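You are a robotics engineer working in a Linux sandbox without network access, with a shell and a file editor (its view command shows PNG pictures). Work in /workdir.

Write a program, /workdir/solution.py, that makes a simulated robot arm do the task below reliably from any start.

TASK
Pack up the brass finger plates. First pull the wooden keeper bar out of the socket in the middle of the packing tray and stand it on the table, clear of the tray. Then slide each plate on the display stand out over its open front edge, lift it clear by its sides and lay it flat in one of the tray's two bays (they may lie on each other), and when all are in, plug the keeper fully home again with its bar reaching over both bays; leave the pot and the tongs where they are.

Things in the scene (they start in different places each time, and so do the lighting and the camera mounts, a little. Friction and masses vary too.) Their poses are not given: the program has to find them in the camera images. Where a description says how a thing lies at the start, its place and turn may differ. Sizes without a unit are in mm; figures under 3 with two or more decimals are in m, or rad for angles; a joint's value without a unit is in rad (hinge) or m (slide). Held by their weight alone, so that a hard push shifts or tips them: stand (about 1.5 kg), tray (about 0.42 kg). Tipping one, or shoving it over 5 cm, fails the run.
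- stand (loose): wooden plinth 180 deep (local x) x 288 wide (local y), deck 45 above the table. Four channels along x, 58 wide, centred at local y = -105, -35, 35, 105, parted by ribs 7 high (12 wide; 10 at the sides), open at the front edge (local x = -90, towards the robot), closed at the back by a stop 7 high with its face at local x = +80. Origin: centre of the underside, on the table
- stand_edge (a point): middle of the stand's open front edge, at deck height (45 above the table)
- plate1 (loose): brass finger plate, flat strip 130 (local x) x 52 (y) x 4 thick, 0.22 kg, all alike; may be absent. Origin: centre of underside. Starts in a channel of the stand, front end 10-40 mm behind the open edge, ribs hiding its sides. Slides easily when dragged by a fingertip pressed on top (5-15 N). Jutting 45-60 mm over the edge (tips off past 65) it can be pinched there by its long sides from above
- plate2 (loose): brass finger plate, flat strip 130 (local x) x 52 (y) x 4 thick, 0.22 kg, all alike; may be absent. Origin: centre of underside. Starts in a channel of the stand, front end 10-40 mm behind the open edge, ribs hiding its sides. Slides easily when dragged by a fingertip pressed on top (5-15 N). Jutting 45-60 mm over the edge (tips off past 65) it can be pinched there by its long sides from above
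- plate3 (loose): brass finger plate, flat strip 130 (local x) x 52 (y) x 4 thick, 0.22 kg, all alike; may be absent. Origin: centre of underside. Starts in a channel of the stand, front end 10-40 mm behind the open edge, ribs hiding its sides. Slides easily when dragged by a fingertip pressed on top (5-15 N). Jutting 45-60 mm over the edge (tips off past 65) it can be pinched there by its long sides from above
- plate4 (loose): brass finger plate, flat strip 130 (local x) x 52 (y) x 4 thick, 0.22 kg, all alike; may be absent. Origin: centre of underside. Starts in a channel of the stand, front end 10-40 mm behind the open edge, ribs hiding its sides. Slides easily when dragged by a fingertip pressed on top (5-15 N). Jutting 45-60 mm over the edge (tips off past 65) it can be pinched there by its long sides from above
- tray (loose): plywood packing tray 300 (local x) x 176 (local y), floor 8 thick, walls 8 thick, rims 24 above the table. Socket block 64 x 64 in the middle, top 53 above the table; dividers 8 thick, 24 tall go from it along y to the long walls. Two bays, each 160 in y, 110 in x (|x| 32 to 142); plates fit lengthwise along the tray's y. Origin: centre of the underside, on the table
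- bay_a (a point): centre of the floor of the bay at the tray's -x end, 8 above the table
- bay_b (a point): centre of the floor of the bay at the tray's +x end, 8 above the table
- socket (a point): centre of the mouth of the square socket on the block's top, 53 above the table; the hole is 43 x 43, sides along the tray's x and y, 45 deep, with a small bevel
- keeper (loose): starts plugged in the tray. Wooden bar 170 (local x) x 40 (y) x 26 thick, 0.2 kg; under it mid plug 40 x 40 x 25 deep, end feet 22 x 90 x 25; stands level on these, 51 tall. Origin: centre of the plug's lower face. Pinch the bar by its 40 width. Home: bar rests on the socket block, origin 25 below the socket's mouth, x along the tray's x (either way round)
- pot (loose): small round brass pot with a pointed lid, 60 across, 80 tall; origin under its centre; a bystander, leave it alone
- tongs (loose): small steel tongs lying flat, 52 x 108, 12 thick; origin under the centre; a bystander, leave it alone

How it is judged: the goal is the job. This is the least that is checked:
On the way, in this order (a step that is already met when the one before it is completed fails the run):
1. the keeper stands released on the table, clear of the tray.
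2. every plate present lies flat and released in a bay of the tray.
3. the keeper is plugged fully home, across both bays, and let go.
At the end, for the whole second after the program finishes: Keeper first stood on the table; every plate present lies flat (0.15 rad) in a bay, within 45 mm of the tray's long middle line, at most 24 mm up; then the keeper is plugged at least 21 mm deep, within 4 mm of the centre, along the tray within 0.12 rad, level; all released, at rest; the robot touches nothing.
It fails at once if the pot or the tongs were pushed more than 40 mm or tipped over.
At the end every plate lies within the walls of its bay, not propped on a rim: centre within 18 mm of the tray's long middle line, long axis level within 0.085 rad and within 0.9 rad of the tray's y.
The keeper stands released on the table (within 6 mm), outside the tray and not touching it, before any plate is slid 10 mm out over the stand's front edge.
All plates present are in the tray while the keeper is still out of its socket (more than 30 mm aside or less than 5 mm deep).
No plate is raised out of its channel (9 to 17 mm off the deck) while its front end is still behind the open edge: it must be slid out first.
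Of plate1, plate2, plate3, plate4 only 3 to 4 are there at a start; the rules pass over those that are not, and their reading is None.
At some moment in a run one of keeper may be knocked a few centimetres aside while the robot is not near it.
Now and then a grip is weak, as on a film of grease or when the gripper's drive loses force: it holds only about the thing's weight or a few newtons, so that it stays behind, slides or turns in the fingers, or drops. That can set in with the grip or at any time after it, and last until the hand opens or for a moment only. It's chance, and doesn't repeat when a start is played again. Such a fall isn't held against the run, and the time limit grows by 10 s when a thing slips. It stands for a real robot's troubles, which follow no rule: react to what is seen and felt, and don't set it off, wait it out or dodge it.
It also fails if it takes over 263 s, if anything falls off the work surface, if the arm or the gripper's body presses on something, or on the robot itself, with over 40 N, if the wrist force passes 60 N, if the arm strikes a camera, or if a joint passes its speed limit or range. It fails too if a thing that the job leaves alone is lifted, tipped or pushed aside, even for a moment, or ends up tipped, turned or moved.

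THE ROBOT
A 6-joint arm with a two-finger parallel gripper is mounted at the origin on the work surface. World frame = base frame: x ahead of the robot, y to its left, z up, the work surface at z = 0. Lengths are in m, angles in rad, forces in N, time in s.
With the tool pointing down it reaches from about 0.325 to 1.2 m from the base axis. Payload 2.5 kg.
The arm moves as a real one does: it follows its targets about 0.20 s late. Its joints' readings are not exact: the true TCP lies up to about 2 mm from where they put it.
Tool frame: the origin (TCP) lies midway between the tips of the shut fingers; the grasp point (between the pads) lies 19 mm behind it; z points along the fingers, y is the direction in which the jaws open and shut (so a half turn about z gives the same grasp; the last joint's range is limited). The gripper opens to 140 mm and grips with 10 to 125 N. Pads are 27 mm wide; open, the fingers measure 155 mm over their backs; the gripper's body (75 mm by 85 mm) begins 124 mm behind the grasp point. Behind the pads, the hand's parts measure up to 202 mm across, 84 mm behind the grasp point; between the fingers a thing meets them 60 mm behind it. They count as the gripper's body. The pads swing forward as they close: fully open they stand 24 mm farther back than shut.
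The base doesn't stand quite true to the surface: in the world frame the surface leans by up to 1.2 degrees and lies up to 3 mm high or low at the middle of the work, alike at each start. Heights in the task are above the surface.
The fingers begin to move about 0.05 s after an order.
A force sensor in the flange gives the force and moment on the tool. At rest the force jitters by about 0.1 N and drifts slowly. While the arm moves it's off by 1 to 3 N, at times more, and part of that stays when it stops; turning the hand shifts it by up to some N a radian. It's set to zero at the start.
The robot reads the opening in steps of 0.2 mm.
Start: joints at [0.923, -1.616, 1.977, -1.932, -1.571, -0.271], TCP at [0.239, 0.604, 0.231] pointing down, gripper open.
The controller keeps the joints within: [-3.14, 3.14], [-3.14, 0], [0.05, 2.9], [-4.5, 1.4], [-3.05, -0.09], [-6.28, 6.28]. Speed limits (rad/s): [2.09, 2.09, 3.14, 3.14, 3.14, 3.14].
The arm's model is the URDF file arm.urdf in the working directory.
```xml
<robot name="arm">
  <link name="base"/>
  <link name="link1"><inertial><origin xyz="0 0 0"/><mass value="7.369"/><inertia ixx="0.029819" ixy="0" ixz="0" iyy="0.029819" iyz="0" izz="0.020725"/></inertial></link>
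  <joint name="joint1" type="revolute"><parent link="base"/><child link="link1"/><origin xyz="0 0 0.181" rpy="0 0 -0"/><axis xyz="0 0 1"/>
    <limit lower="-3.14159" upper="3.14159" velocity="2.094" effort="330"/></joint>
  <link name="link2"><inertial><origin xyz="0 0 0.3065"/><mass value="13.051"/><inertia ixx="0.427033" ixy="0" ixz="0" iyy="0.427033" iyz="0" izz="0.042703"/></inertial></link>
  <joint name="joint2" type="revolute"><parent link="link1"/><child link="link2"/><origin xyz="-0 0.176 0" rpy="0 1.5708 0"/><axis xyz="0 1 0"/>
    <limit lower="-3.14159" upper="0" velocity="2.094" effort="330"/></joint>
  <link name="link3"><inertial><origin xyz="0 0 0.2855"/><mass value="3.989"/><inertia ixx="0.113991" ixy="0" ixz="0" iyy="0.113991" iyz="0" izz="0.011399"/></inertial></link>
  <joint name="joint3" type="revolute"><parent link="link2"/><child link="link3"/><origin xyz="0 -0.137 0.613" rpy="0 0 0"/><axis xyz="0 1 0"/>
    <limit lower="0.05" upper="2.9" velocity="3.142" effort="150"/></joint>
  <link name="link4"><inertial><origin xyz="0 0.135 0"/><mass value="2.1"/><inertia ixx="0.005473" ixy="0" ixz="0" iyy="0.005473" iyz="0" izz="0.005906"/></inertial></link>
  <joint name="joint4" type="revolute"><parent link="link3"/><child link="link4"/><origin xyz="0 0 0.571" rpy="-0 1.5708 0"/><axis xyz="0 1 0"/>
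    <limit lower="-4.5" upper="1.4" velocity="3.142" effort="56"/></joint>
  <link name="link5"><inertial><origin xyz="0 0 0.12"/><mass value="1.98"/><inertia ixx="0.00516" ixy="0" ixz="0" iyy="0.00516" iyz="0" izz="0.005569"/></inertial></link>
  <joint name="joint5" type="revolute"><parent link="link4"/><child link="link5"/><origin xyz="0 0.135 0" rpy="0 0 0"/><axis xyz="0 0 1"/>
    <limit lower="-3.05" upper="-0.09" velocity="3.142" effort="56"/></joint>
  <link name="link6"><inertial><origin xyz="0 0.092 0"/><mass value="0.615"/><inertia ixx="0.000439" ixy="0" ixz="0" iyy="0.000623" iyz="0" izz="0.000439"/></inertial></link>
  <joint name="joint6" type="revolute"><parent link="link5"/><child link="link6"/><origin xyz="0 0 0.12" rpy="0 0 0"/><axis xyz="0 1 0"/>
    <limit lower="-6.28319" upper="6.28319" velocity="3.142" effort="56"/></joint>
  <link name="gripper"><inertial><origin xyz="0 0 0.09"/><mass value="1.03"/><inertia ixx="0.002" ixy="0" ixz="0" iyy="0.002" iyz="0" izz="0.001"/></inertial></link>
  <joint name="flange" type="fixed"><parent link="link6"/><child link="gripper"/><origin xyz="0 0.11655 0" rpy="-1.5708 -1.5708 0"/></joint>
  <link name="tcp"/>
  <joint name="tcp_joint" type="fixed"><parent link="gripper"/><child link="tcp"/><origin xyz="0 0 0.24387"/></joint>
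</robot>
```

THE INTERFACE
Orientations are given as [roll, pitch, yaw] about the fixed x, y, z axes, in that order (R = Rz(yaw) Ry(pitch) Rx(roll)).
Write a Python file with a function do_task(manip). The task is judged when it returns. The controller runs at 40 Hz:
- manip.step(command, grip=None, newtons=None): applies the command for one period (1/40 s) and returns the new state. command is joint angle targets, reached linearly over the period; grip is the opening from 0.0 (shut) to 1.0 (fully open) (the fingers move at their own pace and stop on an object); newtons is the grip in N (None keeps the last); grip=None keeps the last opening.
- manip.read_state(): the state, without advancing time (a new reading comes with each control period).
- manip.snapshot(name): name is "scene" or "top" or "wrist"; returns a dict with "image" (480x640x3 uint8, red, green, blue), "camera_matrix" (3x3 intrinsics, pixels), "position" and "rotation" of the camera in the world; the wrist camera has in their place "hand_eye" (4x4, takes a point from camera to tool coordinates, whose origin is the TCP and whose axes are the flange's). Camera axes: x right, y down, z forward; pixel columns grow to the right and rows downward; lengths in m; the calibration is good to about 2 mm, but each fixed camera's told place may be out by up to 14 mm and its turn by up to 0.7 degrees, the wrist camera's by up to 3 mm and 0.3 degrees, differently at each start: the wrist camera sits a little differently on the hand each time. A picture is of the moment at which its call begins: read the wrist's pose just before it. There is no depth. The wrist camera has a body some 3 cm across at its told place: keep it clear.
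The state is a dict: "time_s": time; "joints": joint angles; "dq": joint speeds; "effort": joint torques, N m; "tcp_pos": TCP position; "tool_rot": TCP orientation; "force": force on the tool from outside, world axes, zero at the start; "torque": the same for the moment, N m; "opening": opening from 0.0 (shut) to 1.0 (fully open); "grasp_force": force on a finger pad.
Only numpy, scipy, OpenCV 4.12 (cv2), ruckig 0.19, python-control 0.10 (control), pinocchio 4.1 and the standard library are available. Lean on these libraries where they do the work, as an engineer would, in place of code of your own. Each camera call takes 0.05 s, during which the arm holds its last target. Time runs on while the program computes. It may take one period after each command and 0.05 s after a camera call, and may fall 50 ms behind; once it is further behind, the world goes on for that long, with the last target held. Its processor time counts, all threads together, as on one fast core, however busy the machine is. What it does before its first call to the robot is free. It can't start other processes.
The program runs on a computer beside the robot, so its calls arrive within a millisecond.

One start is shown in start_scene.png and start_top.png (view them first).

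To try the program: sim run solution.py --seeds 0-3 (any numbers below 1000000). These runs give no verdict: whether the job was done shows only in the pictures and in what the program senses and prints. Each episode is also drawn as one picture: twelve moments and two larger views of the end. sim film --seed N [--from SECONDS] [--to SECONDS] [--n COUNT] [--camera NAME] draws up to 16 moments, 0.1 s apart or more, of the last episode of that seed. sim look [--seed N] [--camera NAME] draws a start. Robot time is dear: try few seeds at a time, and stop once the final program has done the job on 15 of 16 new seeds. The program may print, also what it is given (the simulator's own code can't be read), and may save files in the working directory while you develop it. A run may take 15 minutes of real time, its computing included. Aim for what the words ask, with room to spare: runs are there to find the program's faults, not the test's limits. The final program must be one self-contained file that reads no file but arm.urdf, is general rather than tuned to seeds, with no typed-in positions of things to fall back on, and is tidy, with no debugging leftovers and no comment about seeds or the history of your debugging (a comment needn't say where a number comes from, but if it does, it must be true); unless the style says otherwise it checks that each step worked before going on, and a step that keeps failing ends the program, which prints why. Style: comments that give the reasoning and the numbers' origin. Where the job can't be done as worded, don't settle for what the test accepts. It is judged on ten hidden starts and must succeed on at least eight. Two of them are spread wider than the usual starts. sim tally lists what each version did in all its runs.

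View /workdir/start_scene.png

View /workdir/start_top.png

```bash
cd /workdir; ls -la; sim --help; sim run --help; sim look --help; sim film --help; nproc; python3 --version
```

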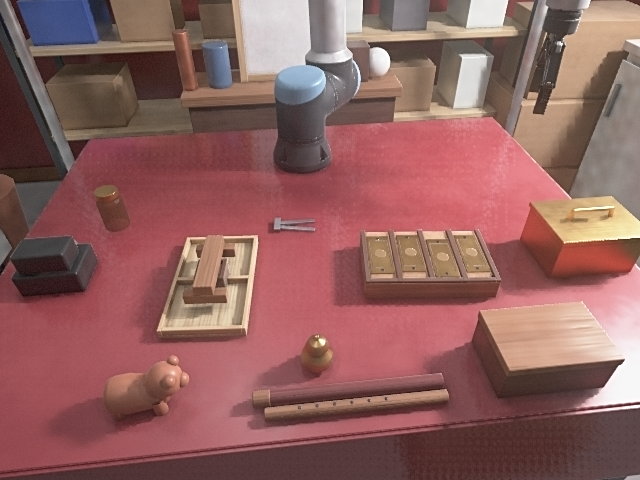

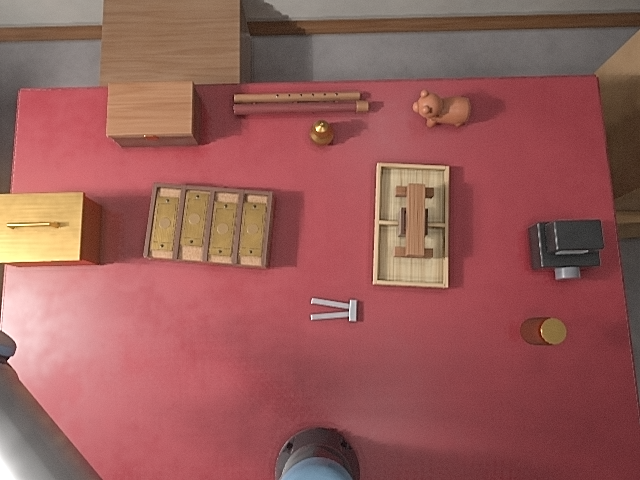

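```text
total 836
drwxr-xr-x  3 agent agent   4096 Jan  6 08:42 .
drwxr-xr-x 23 root  root    4096 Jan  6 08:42 ..
-rw-r--r--  1 agent agent   2862 Jan  1  1970 arm.urdf
drwxr-xr-x  2 agent agent   4096 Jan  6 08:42 pics
-rw-r--r--  1 agent agent 417498 Jan  1  1970 start_scene.png
-rw-r--r--  1 agent agent 418042 Jan  1  1970 start_top.png
usage: sim [-h] {run,look,film,tally} ...

positional arguments:
  {run,look,film,tally}

options:
  -h, --help            show this help message and exit
usage: sim run [-h] [--seeds SEEDS] [--film] program

positional arguments:
  program

options:
  -h, --help     show this help message and exit
  --seeds SEEDS
  --film
usage: sim look [-h] [--seed SEED] [--camera CAMERA]

options:
  -h, --help       show this help message and exit
  --seed SEED
  --camera CAMERA
usage: sim film [-h] [--seed SEED] [--from START] [--to STOP] [--n N]
                [--camera CAMERA]

options:
  -h, --help       show this help message and exit
  --seed SEED
  --from START
  --to STOP
  --n N
  --camera CAMERA
4
Python 3.13.15
```

```bash
cd /workdir; for s in 0 1 2 3; do sim look --seed $s --camera top; done; sim look --seed 0 --camera wrist; sim look --seed 1; ls -la pics; sim tally; python3 -c "import cv2,pinocchio,ruckig,scipy;print('ok')"; python3 -c "import matplotlib"
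```

```text
picture: /workdir/pics/look_1.png
picture: /workdir/pics/look_2.png
picture: /workdir/pics/look_3.png
picture: /workdir/pics/look_4.png
picture: /workdir/pics/look_5.png
picture: /workdir/pics/look_6.png
total 2436
drwxr-xr-x 2 agent agent   4096 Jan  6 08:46 .
drwxr-xr-x 3 agent agent   4096 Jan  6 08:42 ..
-rw-r--r-- 1 agent agent 415008 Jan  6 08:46 look_1.png
-rw-r--r-- 1 agent agent 415239 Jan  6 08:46 look_2.png
-rw-r--r-- 1 agent agent 420986 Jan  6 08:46 look_3.png
-rw-r--r-- 1 agent agent 411216 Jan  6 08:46 look_4.png
-rw-r--r-- 1 agent agent 408276 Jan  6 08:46 look_5.png
-rw-r--r-- 1 agent agent 404921 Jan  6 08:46 look_6.png
no runs yet
ok
```

```bash
cd /workdir; for s in 4 5 6 7 8 9 10 11 12 13 14 15; do sim look --seed $s --camera top; done >/dev/null; cat > mont.py <<'E'
import cv2,sys,numpy as np
out=sys.argv[1];c=int(sys.argv[2]);ims=[cv2.imread(f) for f in sys.argv[3:]]
while len(ims)%c: ims.append(ims[0]*0)
cv2.imwrite(out,np.vstack([np.hstack(ims[i:i+c]) for i in range(0,len(ims),c)]))
E
python3 mont.py m1.png 3 pics/look_{1..6}.png; python3 mont.py m2.png 3 pics/look_{7..12}.png;python3 mont.py m3.png 3 pics/look_{13..18}.png
```

View /workdir/m1.png

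View /workdir/m2.png

View /workdir/m3.png

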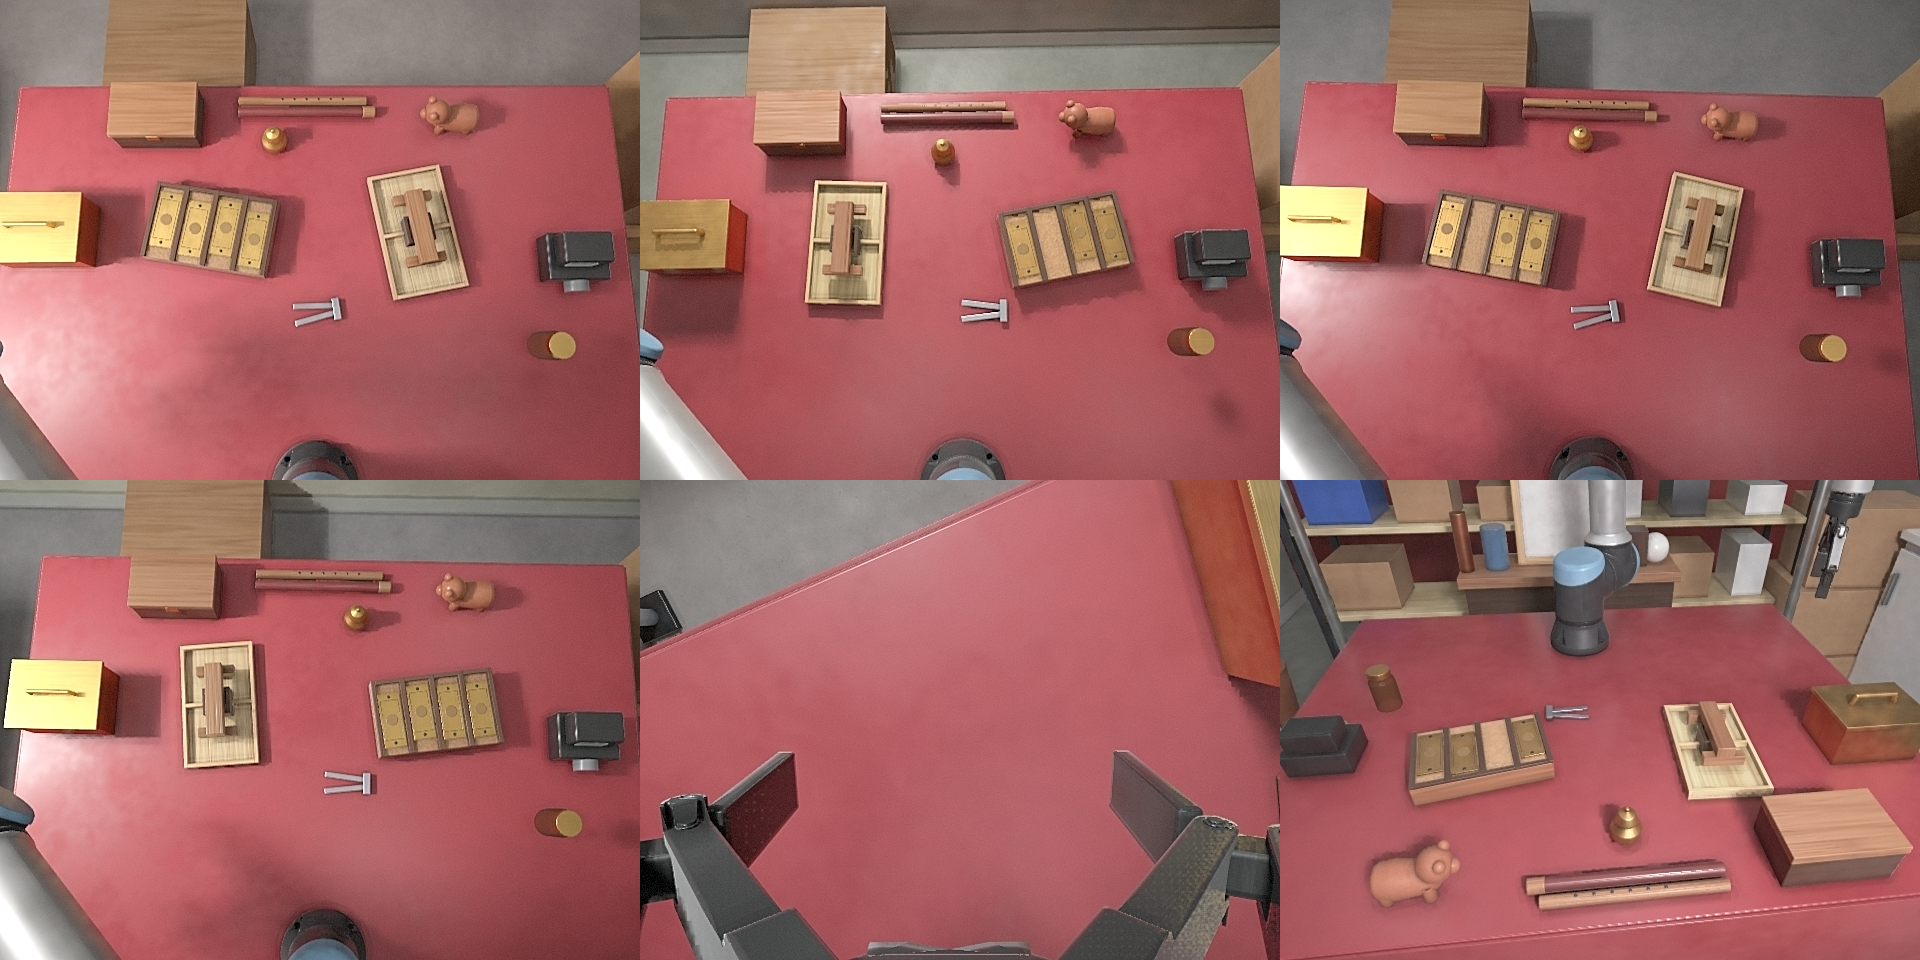

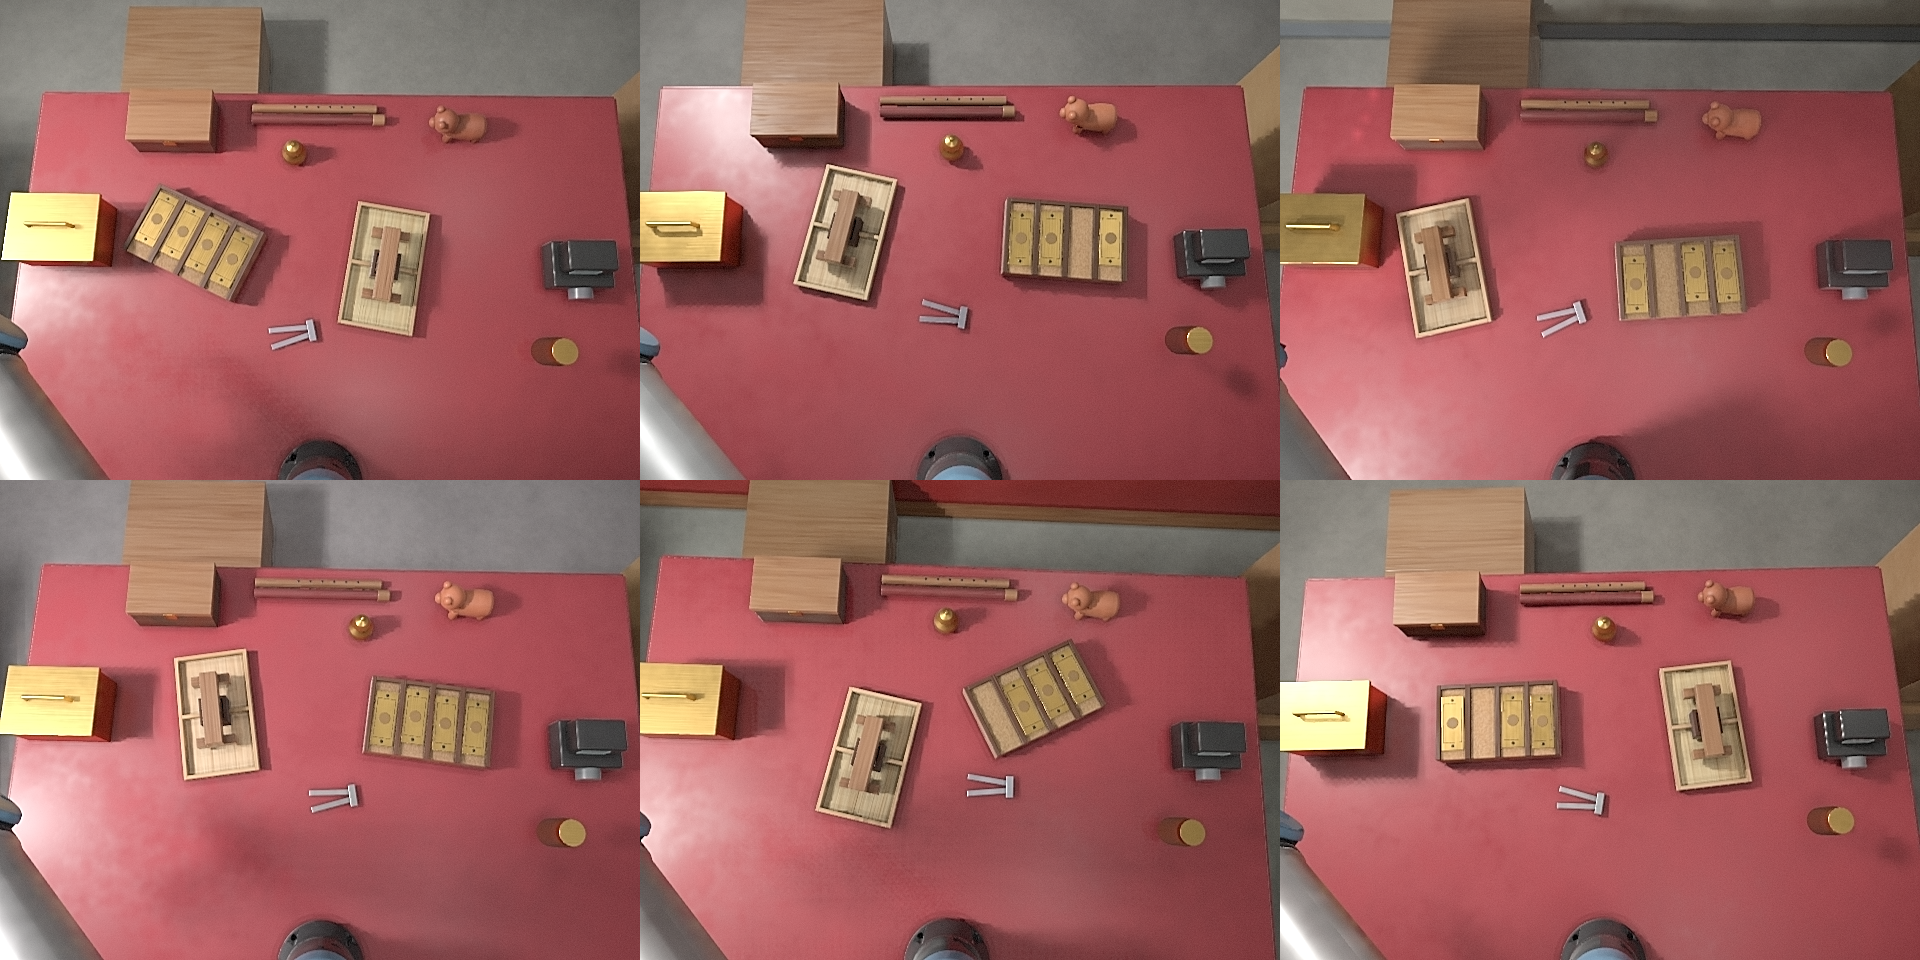

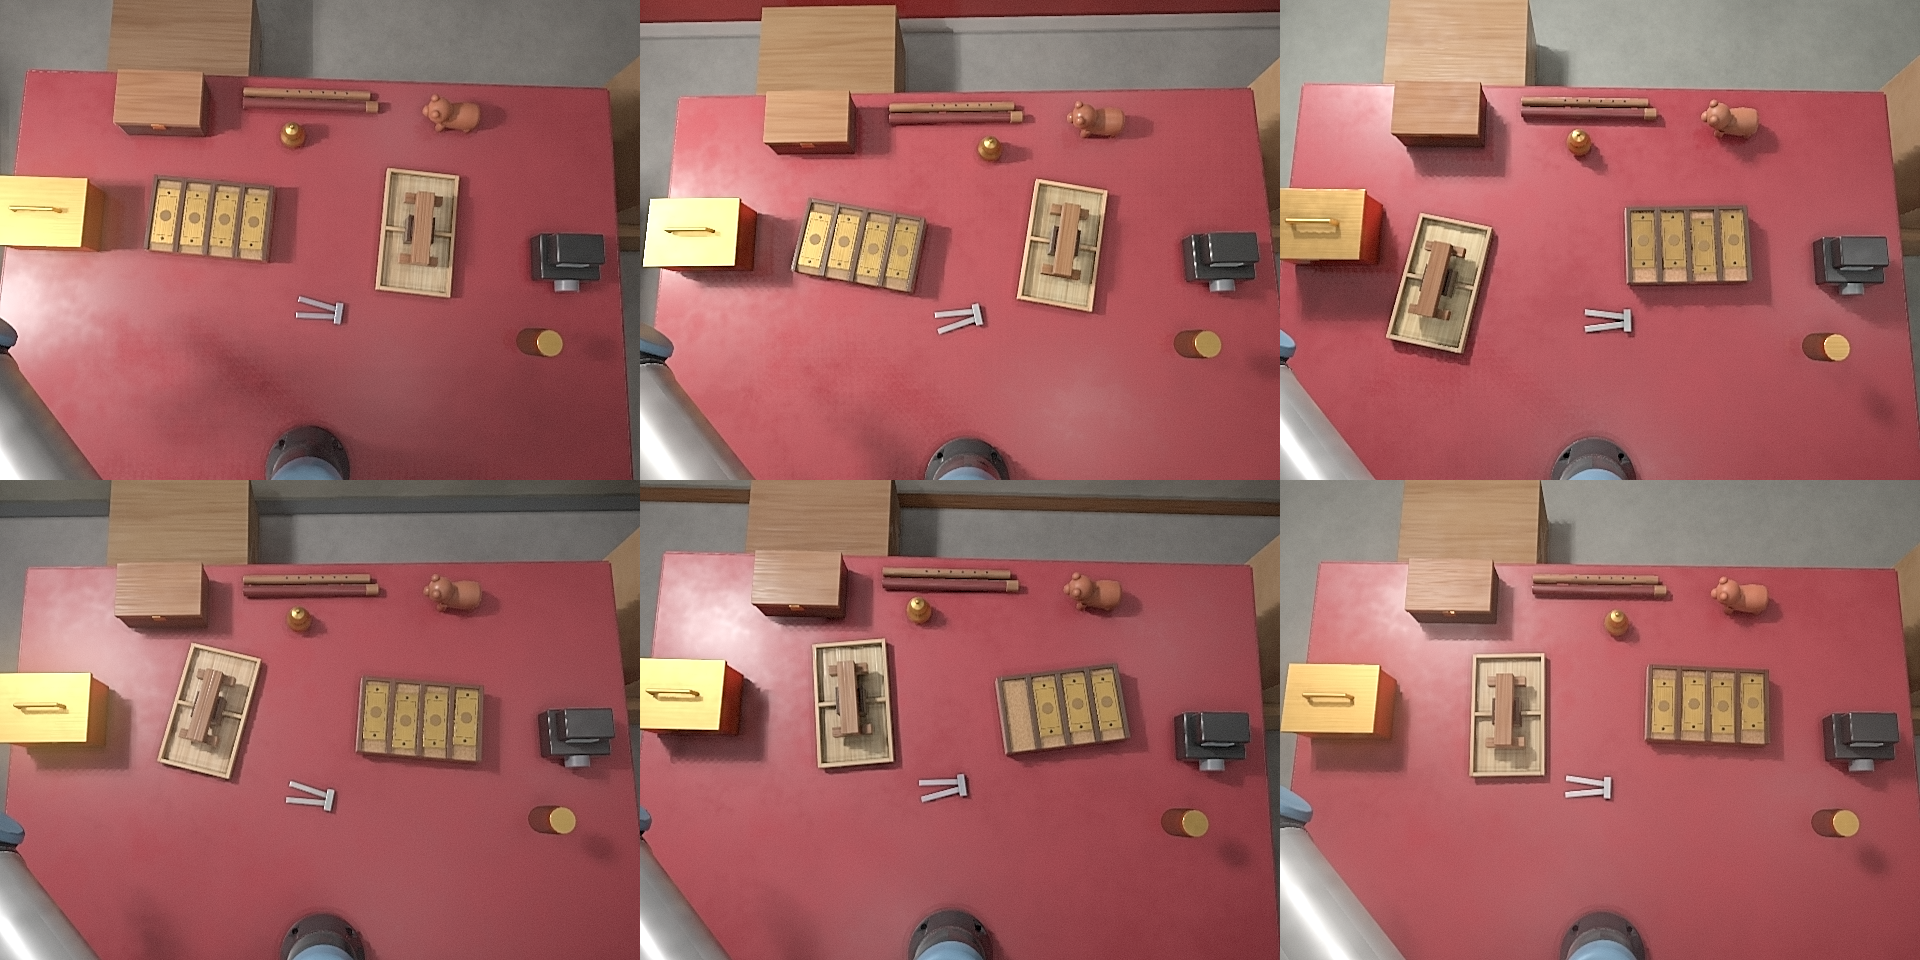

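```bash
cd /workdir; cat > probe1.py <<'E'
import numpy as np, pickle, pinocchio as pin
from scipy.spatial.transform import Rotation as Rot
M=pin.buildModelFromUrdf('arm.urdf');D=M.createData();F=M.getFrameId('tcp')
def ik(p,yaw,q):
    R=Rot.from_euler('xyz',[np.pi,0,yaw]).as_matrix();q=q.copy()
    for i in range(10):
        J=pin.computeFrameJacobian(M,D,q,F,pin.LOCAL_WORLD_ALIGNED);pin.framesForwardKinematics(M,D,q);T=D.oMf[F]
        e=np.r_[p-T.translation,pin.log3(R@T.rotation.T)]
        if abs(e).max()<1e-7:break
        q+=np.linalg.solve(J,e)
    return q
def do_task(m):
    np.set_printoptions(precision=4,suppress=True)
    s=m.read_state();S={'q':np.array(s['joints']),'x':np.r_[s['tcp_pos'],s['tool_rot'][2]]};log=[];shots=[]
    def go(x,**k):
        S['x']=np.array(x,float);S['q']=ik(S['x'][:3],x[3],S['q']);s=m.step(S['q'],**k);log.append((S['x'],s));return s
    def mv(x,T,w=20,**k):
        a=S['x'];n=int(T*40)
        for i in range(1,n+1):
            u=i/n;go(a+(np.array(x)-a)*(10*u**3-15*u**4+6*u**5),**k)
        for i in range(w):go(S['x'])
    def shot(n='wrist'):
        s=m.read_state();shots.append((n,s,m.snapshot(n)))
    shot('top');shot('scene')
    for c in [(0.6,0.25),(0.58,-0.26)]:
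        for dx,dy,z,yaw in [(0,0,.2,0),(0,0,.12,0),(0,0,.2,1.57),(0,0,.2,3.1),(0.08,0.05,.15,1.57)]:
            mv([c[0]+dx,c[1]+dy,z,yaw],2);shot()
    for p in [(0.4,-0.4),(0.6,-0.03),(0.35,0.3),(0.8,-0.17),(0.4,-0.15)]:
        mv([*S['x'][:2],.15,0],1.5,grip=0,newtons=60);mv([*p,.15,0],1.5,w=0);mv([*p,.022,0],1.2)
        f0=np.mean([go(S['x'])['force'] for i in range(8)],0)
        while True:
            s=go(S['x']-[0,0,.008/40,0])
            if s['force'][2]-f0[2]>3:break
        print(p,'touch',s['tcp_pos'],S['x'],s['time_s'])
        print([ (round((s:=go(S['x']))['force'][2]-f0[2],1).item(),round(s['tcp_pos'][2]*1e3,2).item()) for i in range(16)])
        shot()
    pickle.dump((log,shots),open('data/p1.pkl','wb'))
E
time sim run probe1.py --seeds 0
python3 -c "
import pickle,cv2,numpy as np
log,sh=pickle.load(open('data/p1.pkl','rb'))
ims=[s[2]['image'][...,::-1] for s in sh]
cv2.imwrite('m1.png',np.vstack([np.hstack([ims[i] for i in r]) for r in [(2,3,4),(7,8,9),(6,11,13)]]))"
```

View /workdir/m1.png

```text
seed 0: stopped at 34.89 s: the force at the wrist passed 60 N (34.89 s)
  peaks (forces smoothed over 0.04 s; joint_speed as a share of its limit): {'wrist_N': 60.46, 'joint_speed': 0.59}
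  printed:
    (0.4, -0.4) touch [ 0.4    -0.4001 -0.006 ] [ 0.4    -0.4    -0.0076  0.    ] 34.7
seed 0 drawn, picture: /workdir/pics/film_2_0.png
1 run

real	0m51.104s
user	0m0.043s
sys	0m0.027s
Traceback (most recent call last):
  File "<string>", line 3, in <module>
    log,sh=pickle.load(open('data/p1.pkl','rb'))
                       ~~~~^^^^^^^^^^^^^^^^^^^^
FileNotFoundError: [Errno 2] No such file or directory: 'data/p1.pkl'
```

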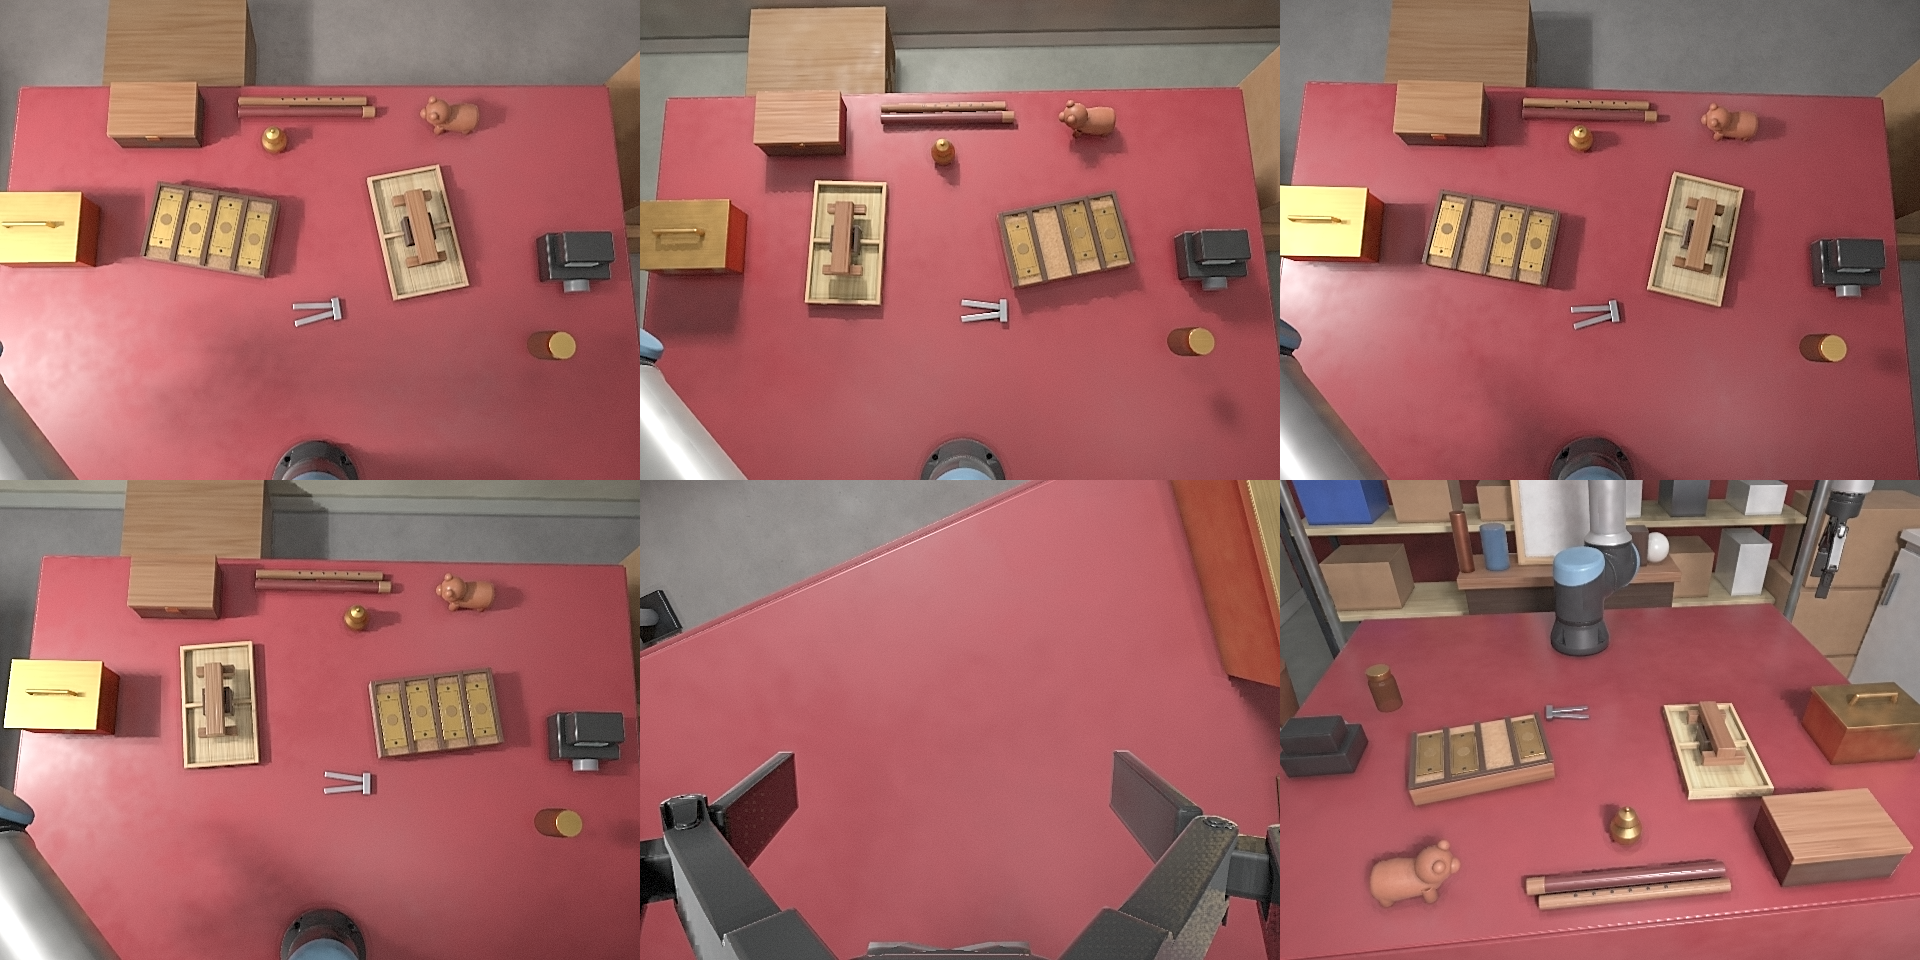

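```bash
cd /workdir; python3 - <<'E'
s=open('probe1.py').read()
i=s.index("    for p in [(0.4,-0.4)")
s=s[:i]+'''    pickle.dump((log,shots),open('data/p1.pkl','wb'))
    for p,v in [((0.4,-0.4),.004),((0.6,-0.03),.008),((0.35,0.3),.008),((0.8,-0.17),.012)]:
        mv([*S['x'][:2],.15,0],1.,w=0,grip=0,newtons=60);mv([*p,.15,0],1.5,w=0);mv([*p,.016,0],1.2)
        f0=np.mean([go(S['x'])['force'] for i in range(8)],0)
        while True:
            s=go(S['x']-[0,0,v/40,0])
            if s['force'][2]-f0[2]>2.5:break
        print(p,'touch',s['tcp_pos'],S['x'],s['time_s'],s['force']-f0)
        x=S['x'].copy();x[2]=s['tcp_pos'][2]+v*.05
        print([ (round((s:=go(x))['force'][2]-f0[2],1).item(),round(s['tcp_pos'][2]*1e3,2).item()) for i in range(20)])
        shot()
        for k in range(14):
            x[2]-=.0001
            for i in range(12):s=go(x)
            print('  ',round(x[2]*1e3,2),round(s['tcp_pos'][2]*1e3,2),s['force']-f0)
            if s['force'][2]-f0[2]>15:break
        pickle.dump((log,shots),open('data/p1.pkl','wb'))
'''
open('probe1.py','w').write(s)
E
time sim run probe1.py --seeds 0
python3 -c "
import pickle,cv2,numpy as np
log,sh=pickle.load(open('data/p1.pkl','rb'))
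ims=[s[2]['image'][...,::-1] for s in sh]
cv2.imwrite('m1.png',np.vstack([np.hstack([ims[i] for i in r]) for r in [(2,3,4),(7,8,9),(6,11,-1)]]))"
```

View /workdir/m1.png

```text
seed 0: ran (69.18 s, 0.05 s of it while the program computed)
  peaks (forces smoothed over 0.04 s; joint_speed as a share of its limit): {'wrist_N': 31.16, 'joint_speed': 0.84}
  printed:
    (0.4, -0.4) touch [ 0.4    -0.4    -0.0059] [ 0.4    -0.4    -0.0067  0.    ] 35.675 [-0.4243  0.0074  3.6961]
    [(9.0, -6.01), (12.6, -5.99), (10.6, -5.96), (7.9, -5.95), (5.4, -5.93), (3.2, -5.91), (2.1, -5.87), (0.9, -5.88), (1.0, -5.87), (0.3, -5.86), (0.6, -5.82), (0.4, -5.84), (0.8, -5.8), (0.9, -5.72), (0.4, -5.8), (0.3, -5.74), (0.7, -5.78), (0.6, -5.75), (0.7, -5.74), (0.6, -5.74)]
       -5.84 -5.81 [-0.2314 -0.5473  0.5363]
       -5.94 -5.89 [-0.3111  0.1576  1.8146]
       -6.04 -5.92 [-1.4137  1.1815  4.5243]
       -6.14 -5.95 [-2.2227  2.3219  7.9035]
       -6.24 -5.96 [-3.3572  3.5111 11.2172]
       -6.34 -6.03 [-4.8557  5.2552 14.977 ]
       -6.44 -6.0 [-5.5105  6.749  18.6906]
    (0.6, -0.03) touch [ 0.6    -0.03   -0.0011] [ 0.6    -0.03   -0.0026  0.    ] 45.1 [-3.7662  1.0848  9.9876]
    [(22.0, -1.16), (26.8, -1.17), (21.8, -1.11), (14.6, -1.11), (9.4, -1.03), (5.1, -1.01), (2.3, -0.99), (0.3, -0.96), (-0.4, -0.96), (-0.4, -0.89), (-0.8, -0.84), (-0.3, -0.8), (-0.4, -0.74), (-0.6, -0.74), (-0.7, -0.7), (-0.7, -0.71), (-0.5, -0.69), (-0.6, -0.68), (-0.5, -0.69), (-0.5, -0.66)]
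       -0.75 -0.73 [-0.1365 -0.0808 -0.4144]
       -0.85 -0.8 [ 0.0631  0.195  -0.483 ]
       -0.95 -0.94 [-0.0542  0.2162  0.2227]
       -1.05 -0.99 [-1.3734  0.1339  2.0219]
       -1.15 -1.02 [-2.8824  0.5958  5.0253]
       -1.25 -1.04 [-4.4687  0.9737  8.2073]
       -1.35 -1.06 [-6.478   1.4817 11.5615]
       -1.45 -1.1 [-8.4878  1.7692 15.1307]
    (0.35, 0.3) touch [ 0.35    0.3    -0.0021] [ 0.35    0.3    -0.0036  0.    ] 54.9 [-2.0659  0.5235  8.3077]
    [(26.6, -2.16), (37.4, -2.22), (31.9, -2.22), (22.4, -2.1), (14.7, -2.07), (8.3, -2.05), (3.9, -1.99), (1.0, -1.98), (0.6, -1.96), (0.3, -1.92), (0.3, -1.82), (0.4, -1.84), (0.2, -1.79), (0.5, -1.77), (0.5, -1.74), (0.5, -1.73), (0.5, -1.69), (0.3, -1.68), (0.3, -1.65), (0.6, -1.7)]
       -1.75 -1.74 [0.1169 0.7882 0.1169]
       -1.85 -1.87 [-0.0199  0.4841  0.4782]
       -1.95 -1.92 [0.1776 0.8561 0.2962]
       -2.05 -2.04 [-0.942   0.5695  2.3424]
       -2.15 -2.04 [-2.9253 -0.4762  6.5562]
       -2.25 -2.08 [-5.2425 -1.3278 11.2347]
       -2.35 -2.1 [-7.7627 -2.1108 16.3976]
    (0.8, -0.17) touch [ 0.8    -0.17    0.0006] [ 0.8    -0.17   -0.0017  0.    ] 63.425 [-3.891   1.3096 13.6786]
    [(20.4, 0.51), (22.4, 0.49), (16.8, 0.52), (11.8, 0.59), (7.0, 0.64), (4.4, 0.69), (2.4, 0.68), (0.8, 0.72), (0.3, 0.8), (0.3, 0.83), (0.6, 0.91), (0.2, 1.01), (0.2, 0.98), (0.4, 1.01), (0.2, 1.04), (0.4, 1.15), (0.4, 1.1), (0.6, 1.14), (0.2, 1.18), (0.4, 1.18)]
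       1.1 1.13 [ 0.3222 -0.8029  0.2152]
       1.0 1.07 [ 0.1234 -0.4447  0.6156]
       0.9 0.88 [ 0.4455 -0.6814  0.6662]
       0.8 0.83 [ 0.3262 -0.5919  0.5706]
       0.7 0.75 [-0.0507 -0.3084  0.9543]
       0.6 0.73 [-0.8533  0.1689  2.8244]
       0.5 0.65 [-1.5841  0.1616  4.112 ]
       0.4 0.62 [-2.8753  0.5867  6.0358]
       0.3 0.67 [-4.0122  0.734   7.4754]
       0.2 0.62 [-5.0621  1.0747  9.4641]
       0.1 0.65 [-6.2342  1.4307 11.2663]
       -0.0 0.59 [-7.1418  1.6424 13.5613]
       -0.1 0.51 [-8.1552  1.9739 15.366 ]
seed 0 drawn, picture: /workdir/pics/film_3_0.png
1 run

real	2m1.436s
user	0m0.076s
sys	0m0.012s
```

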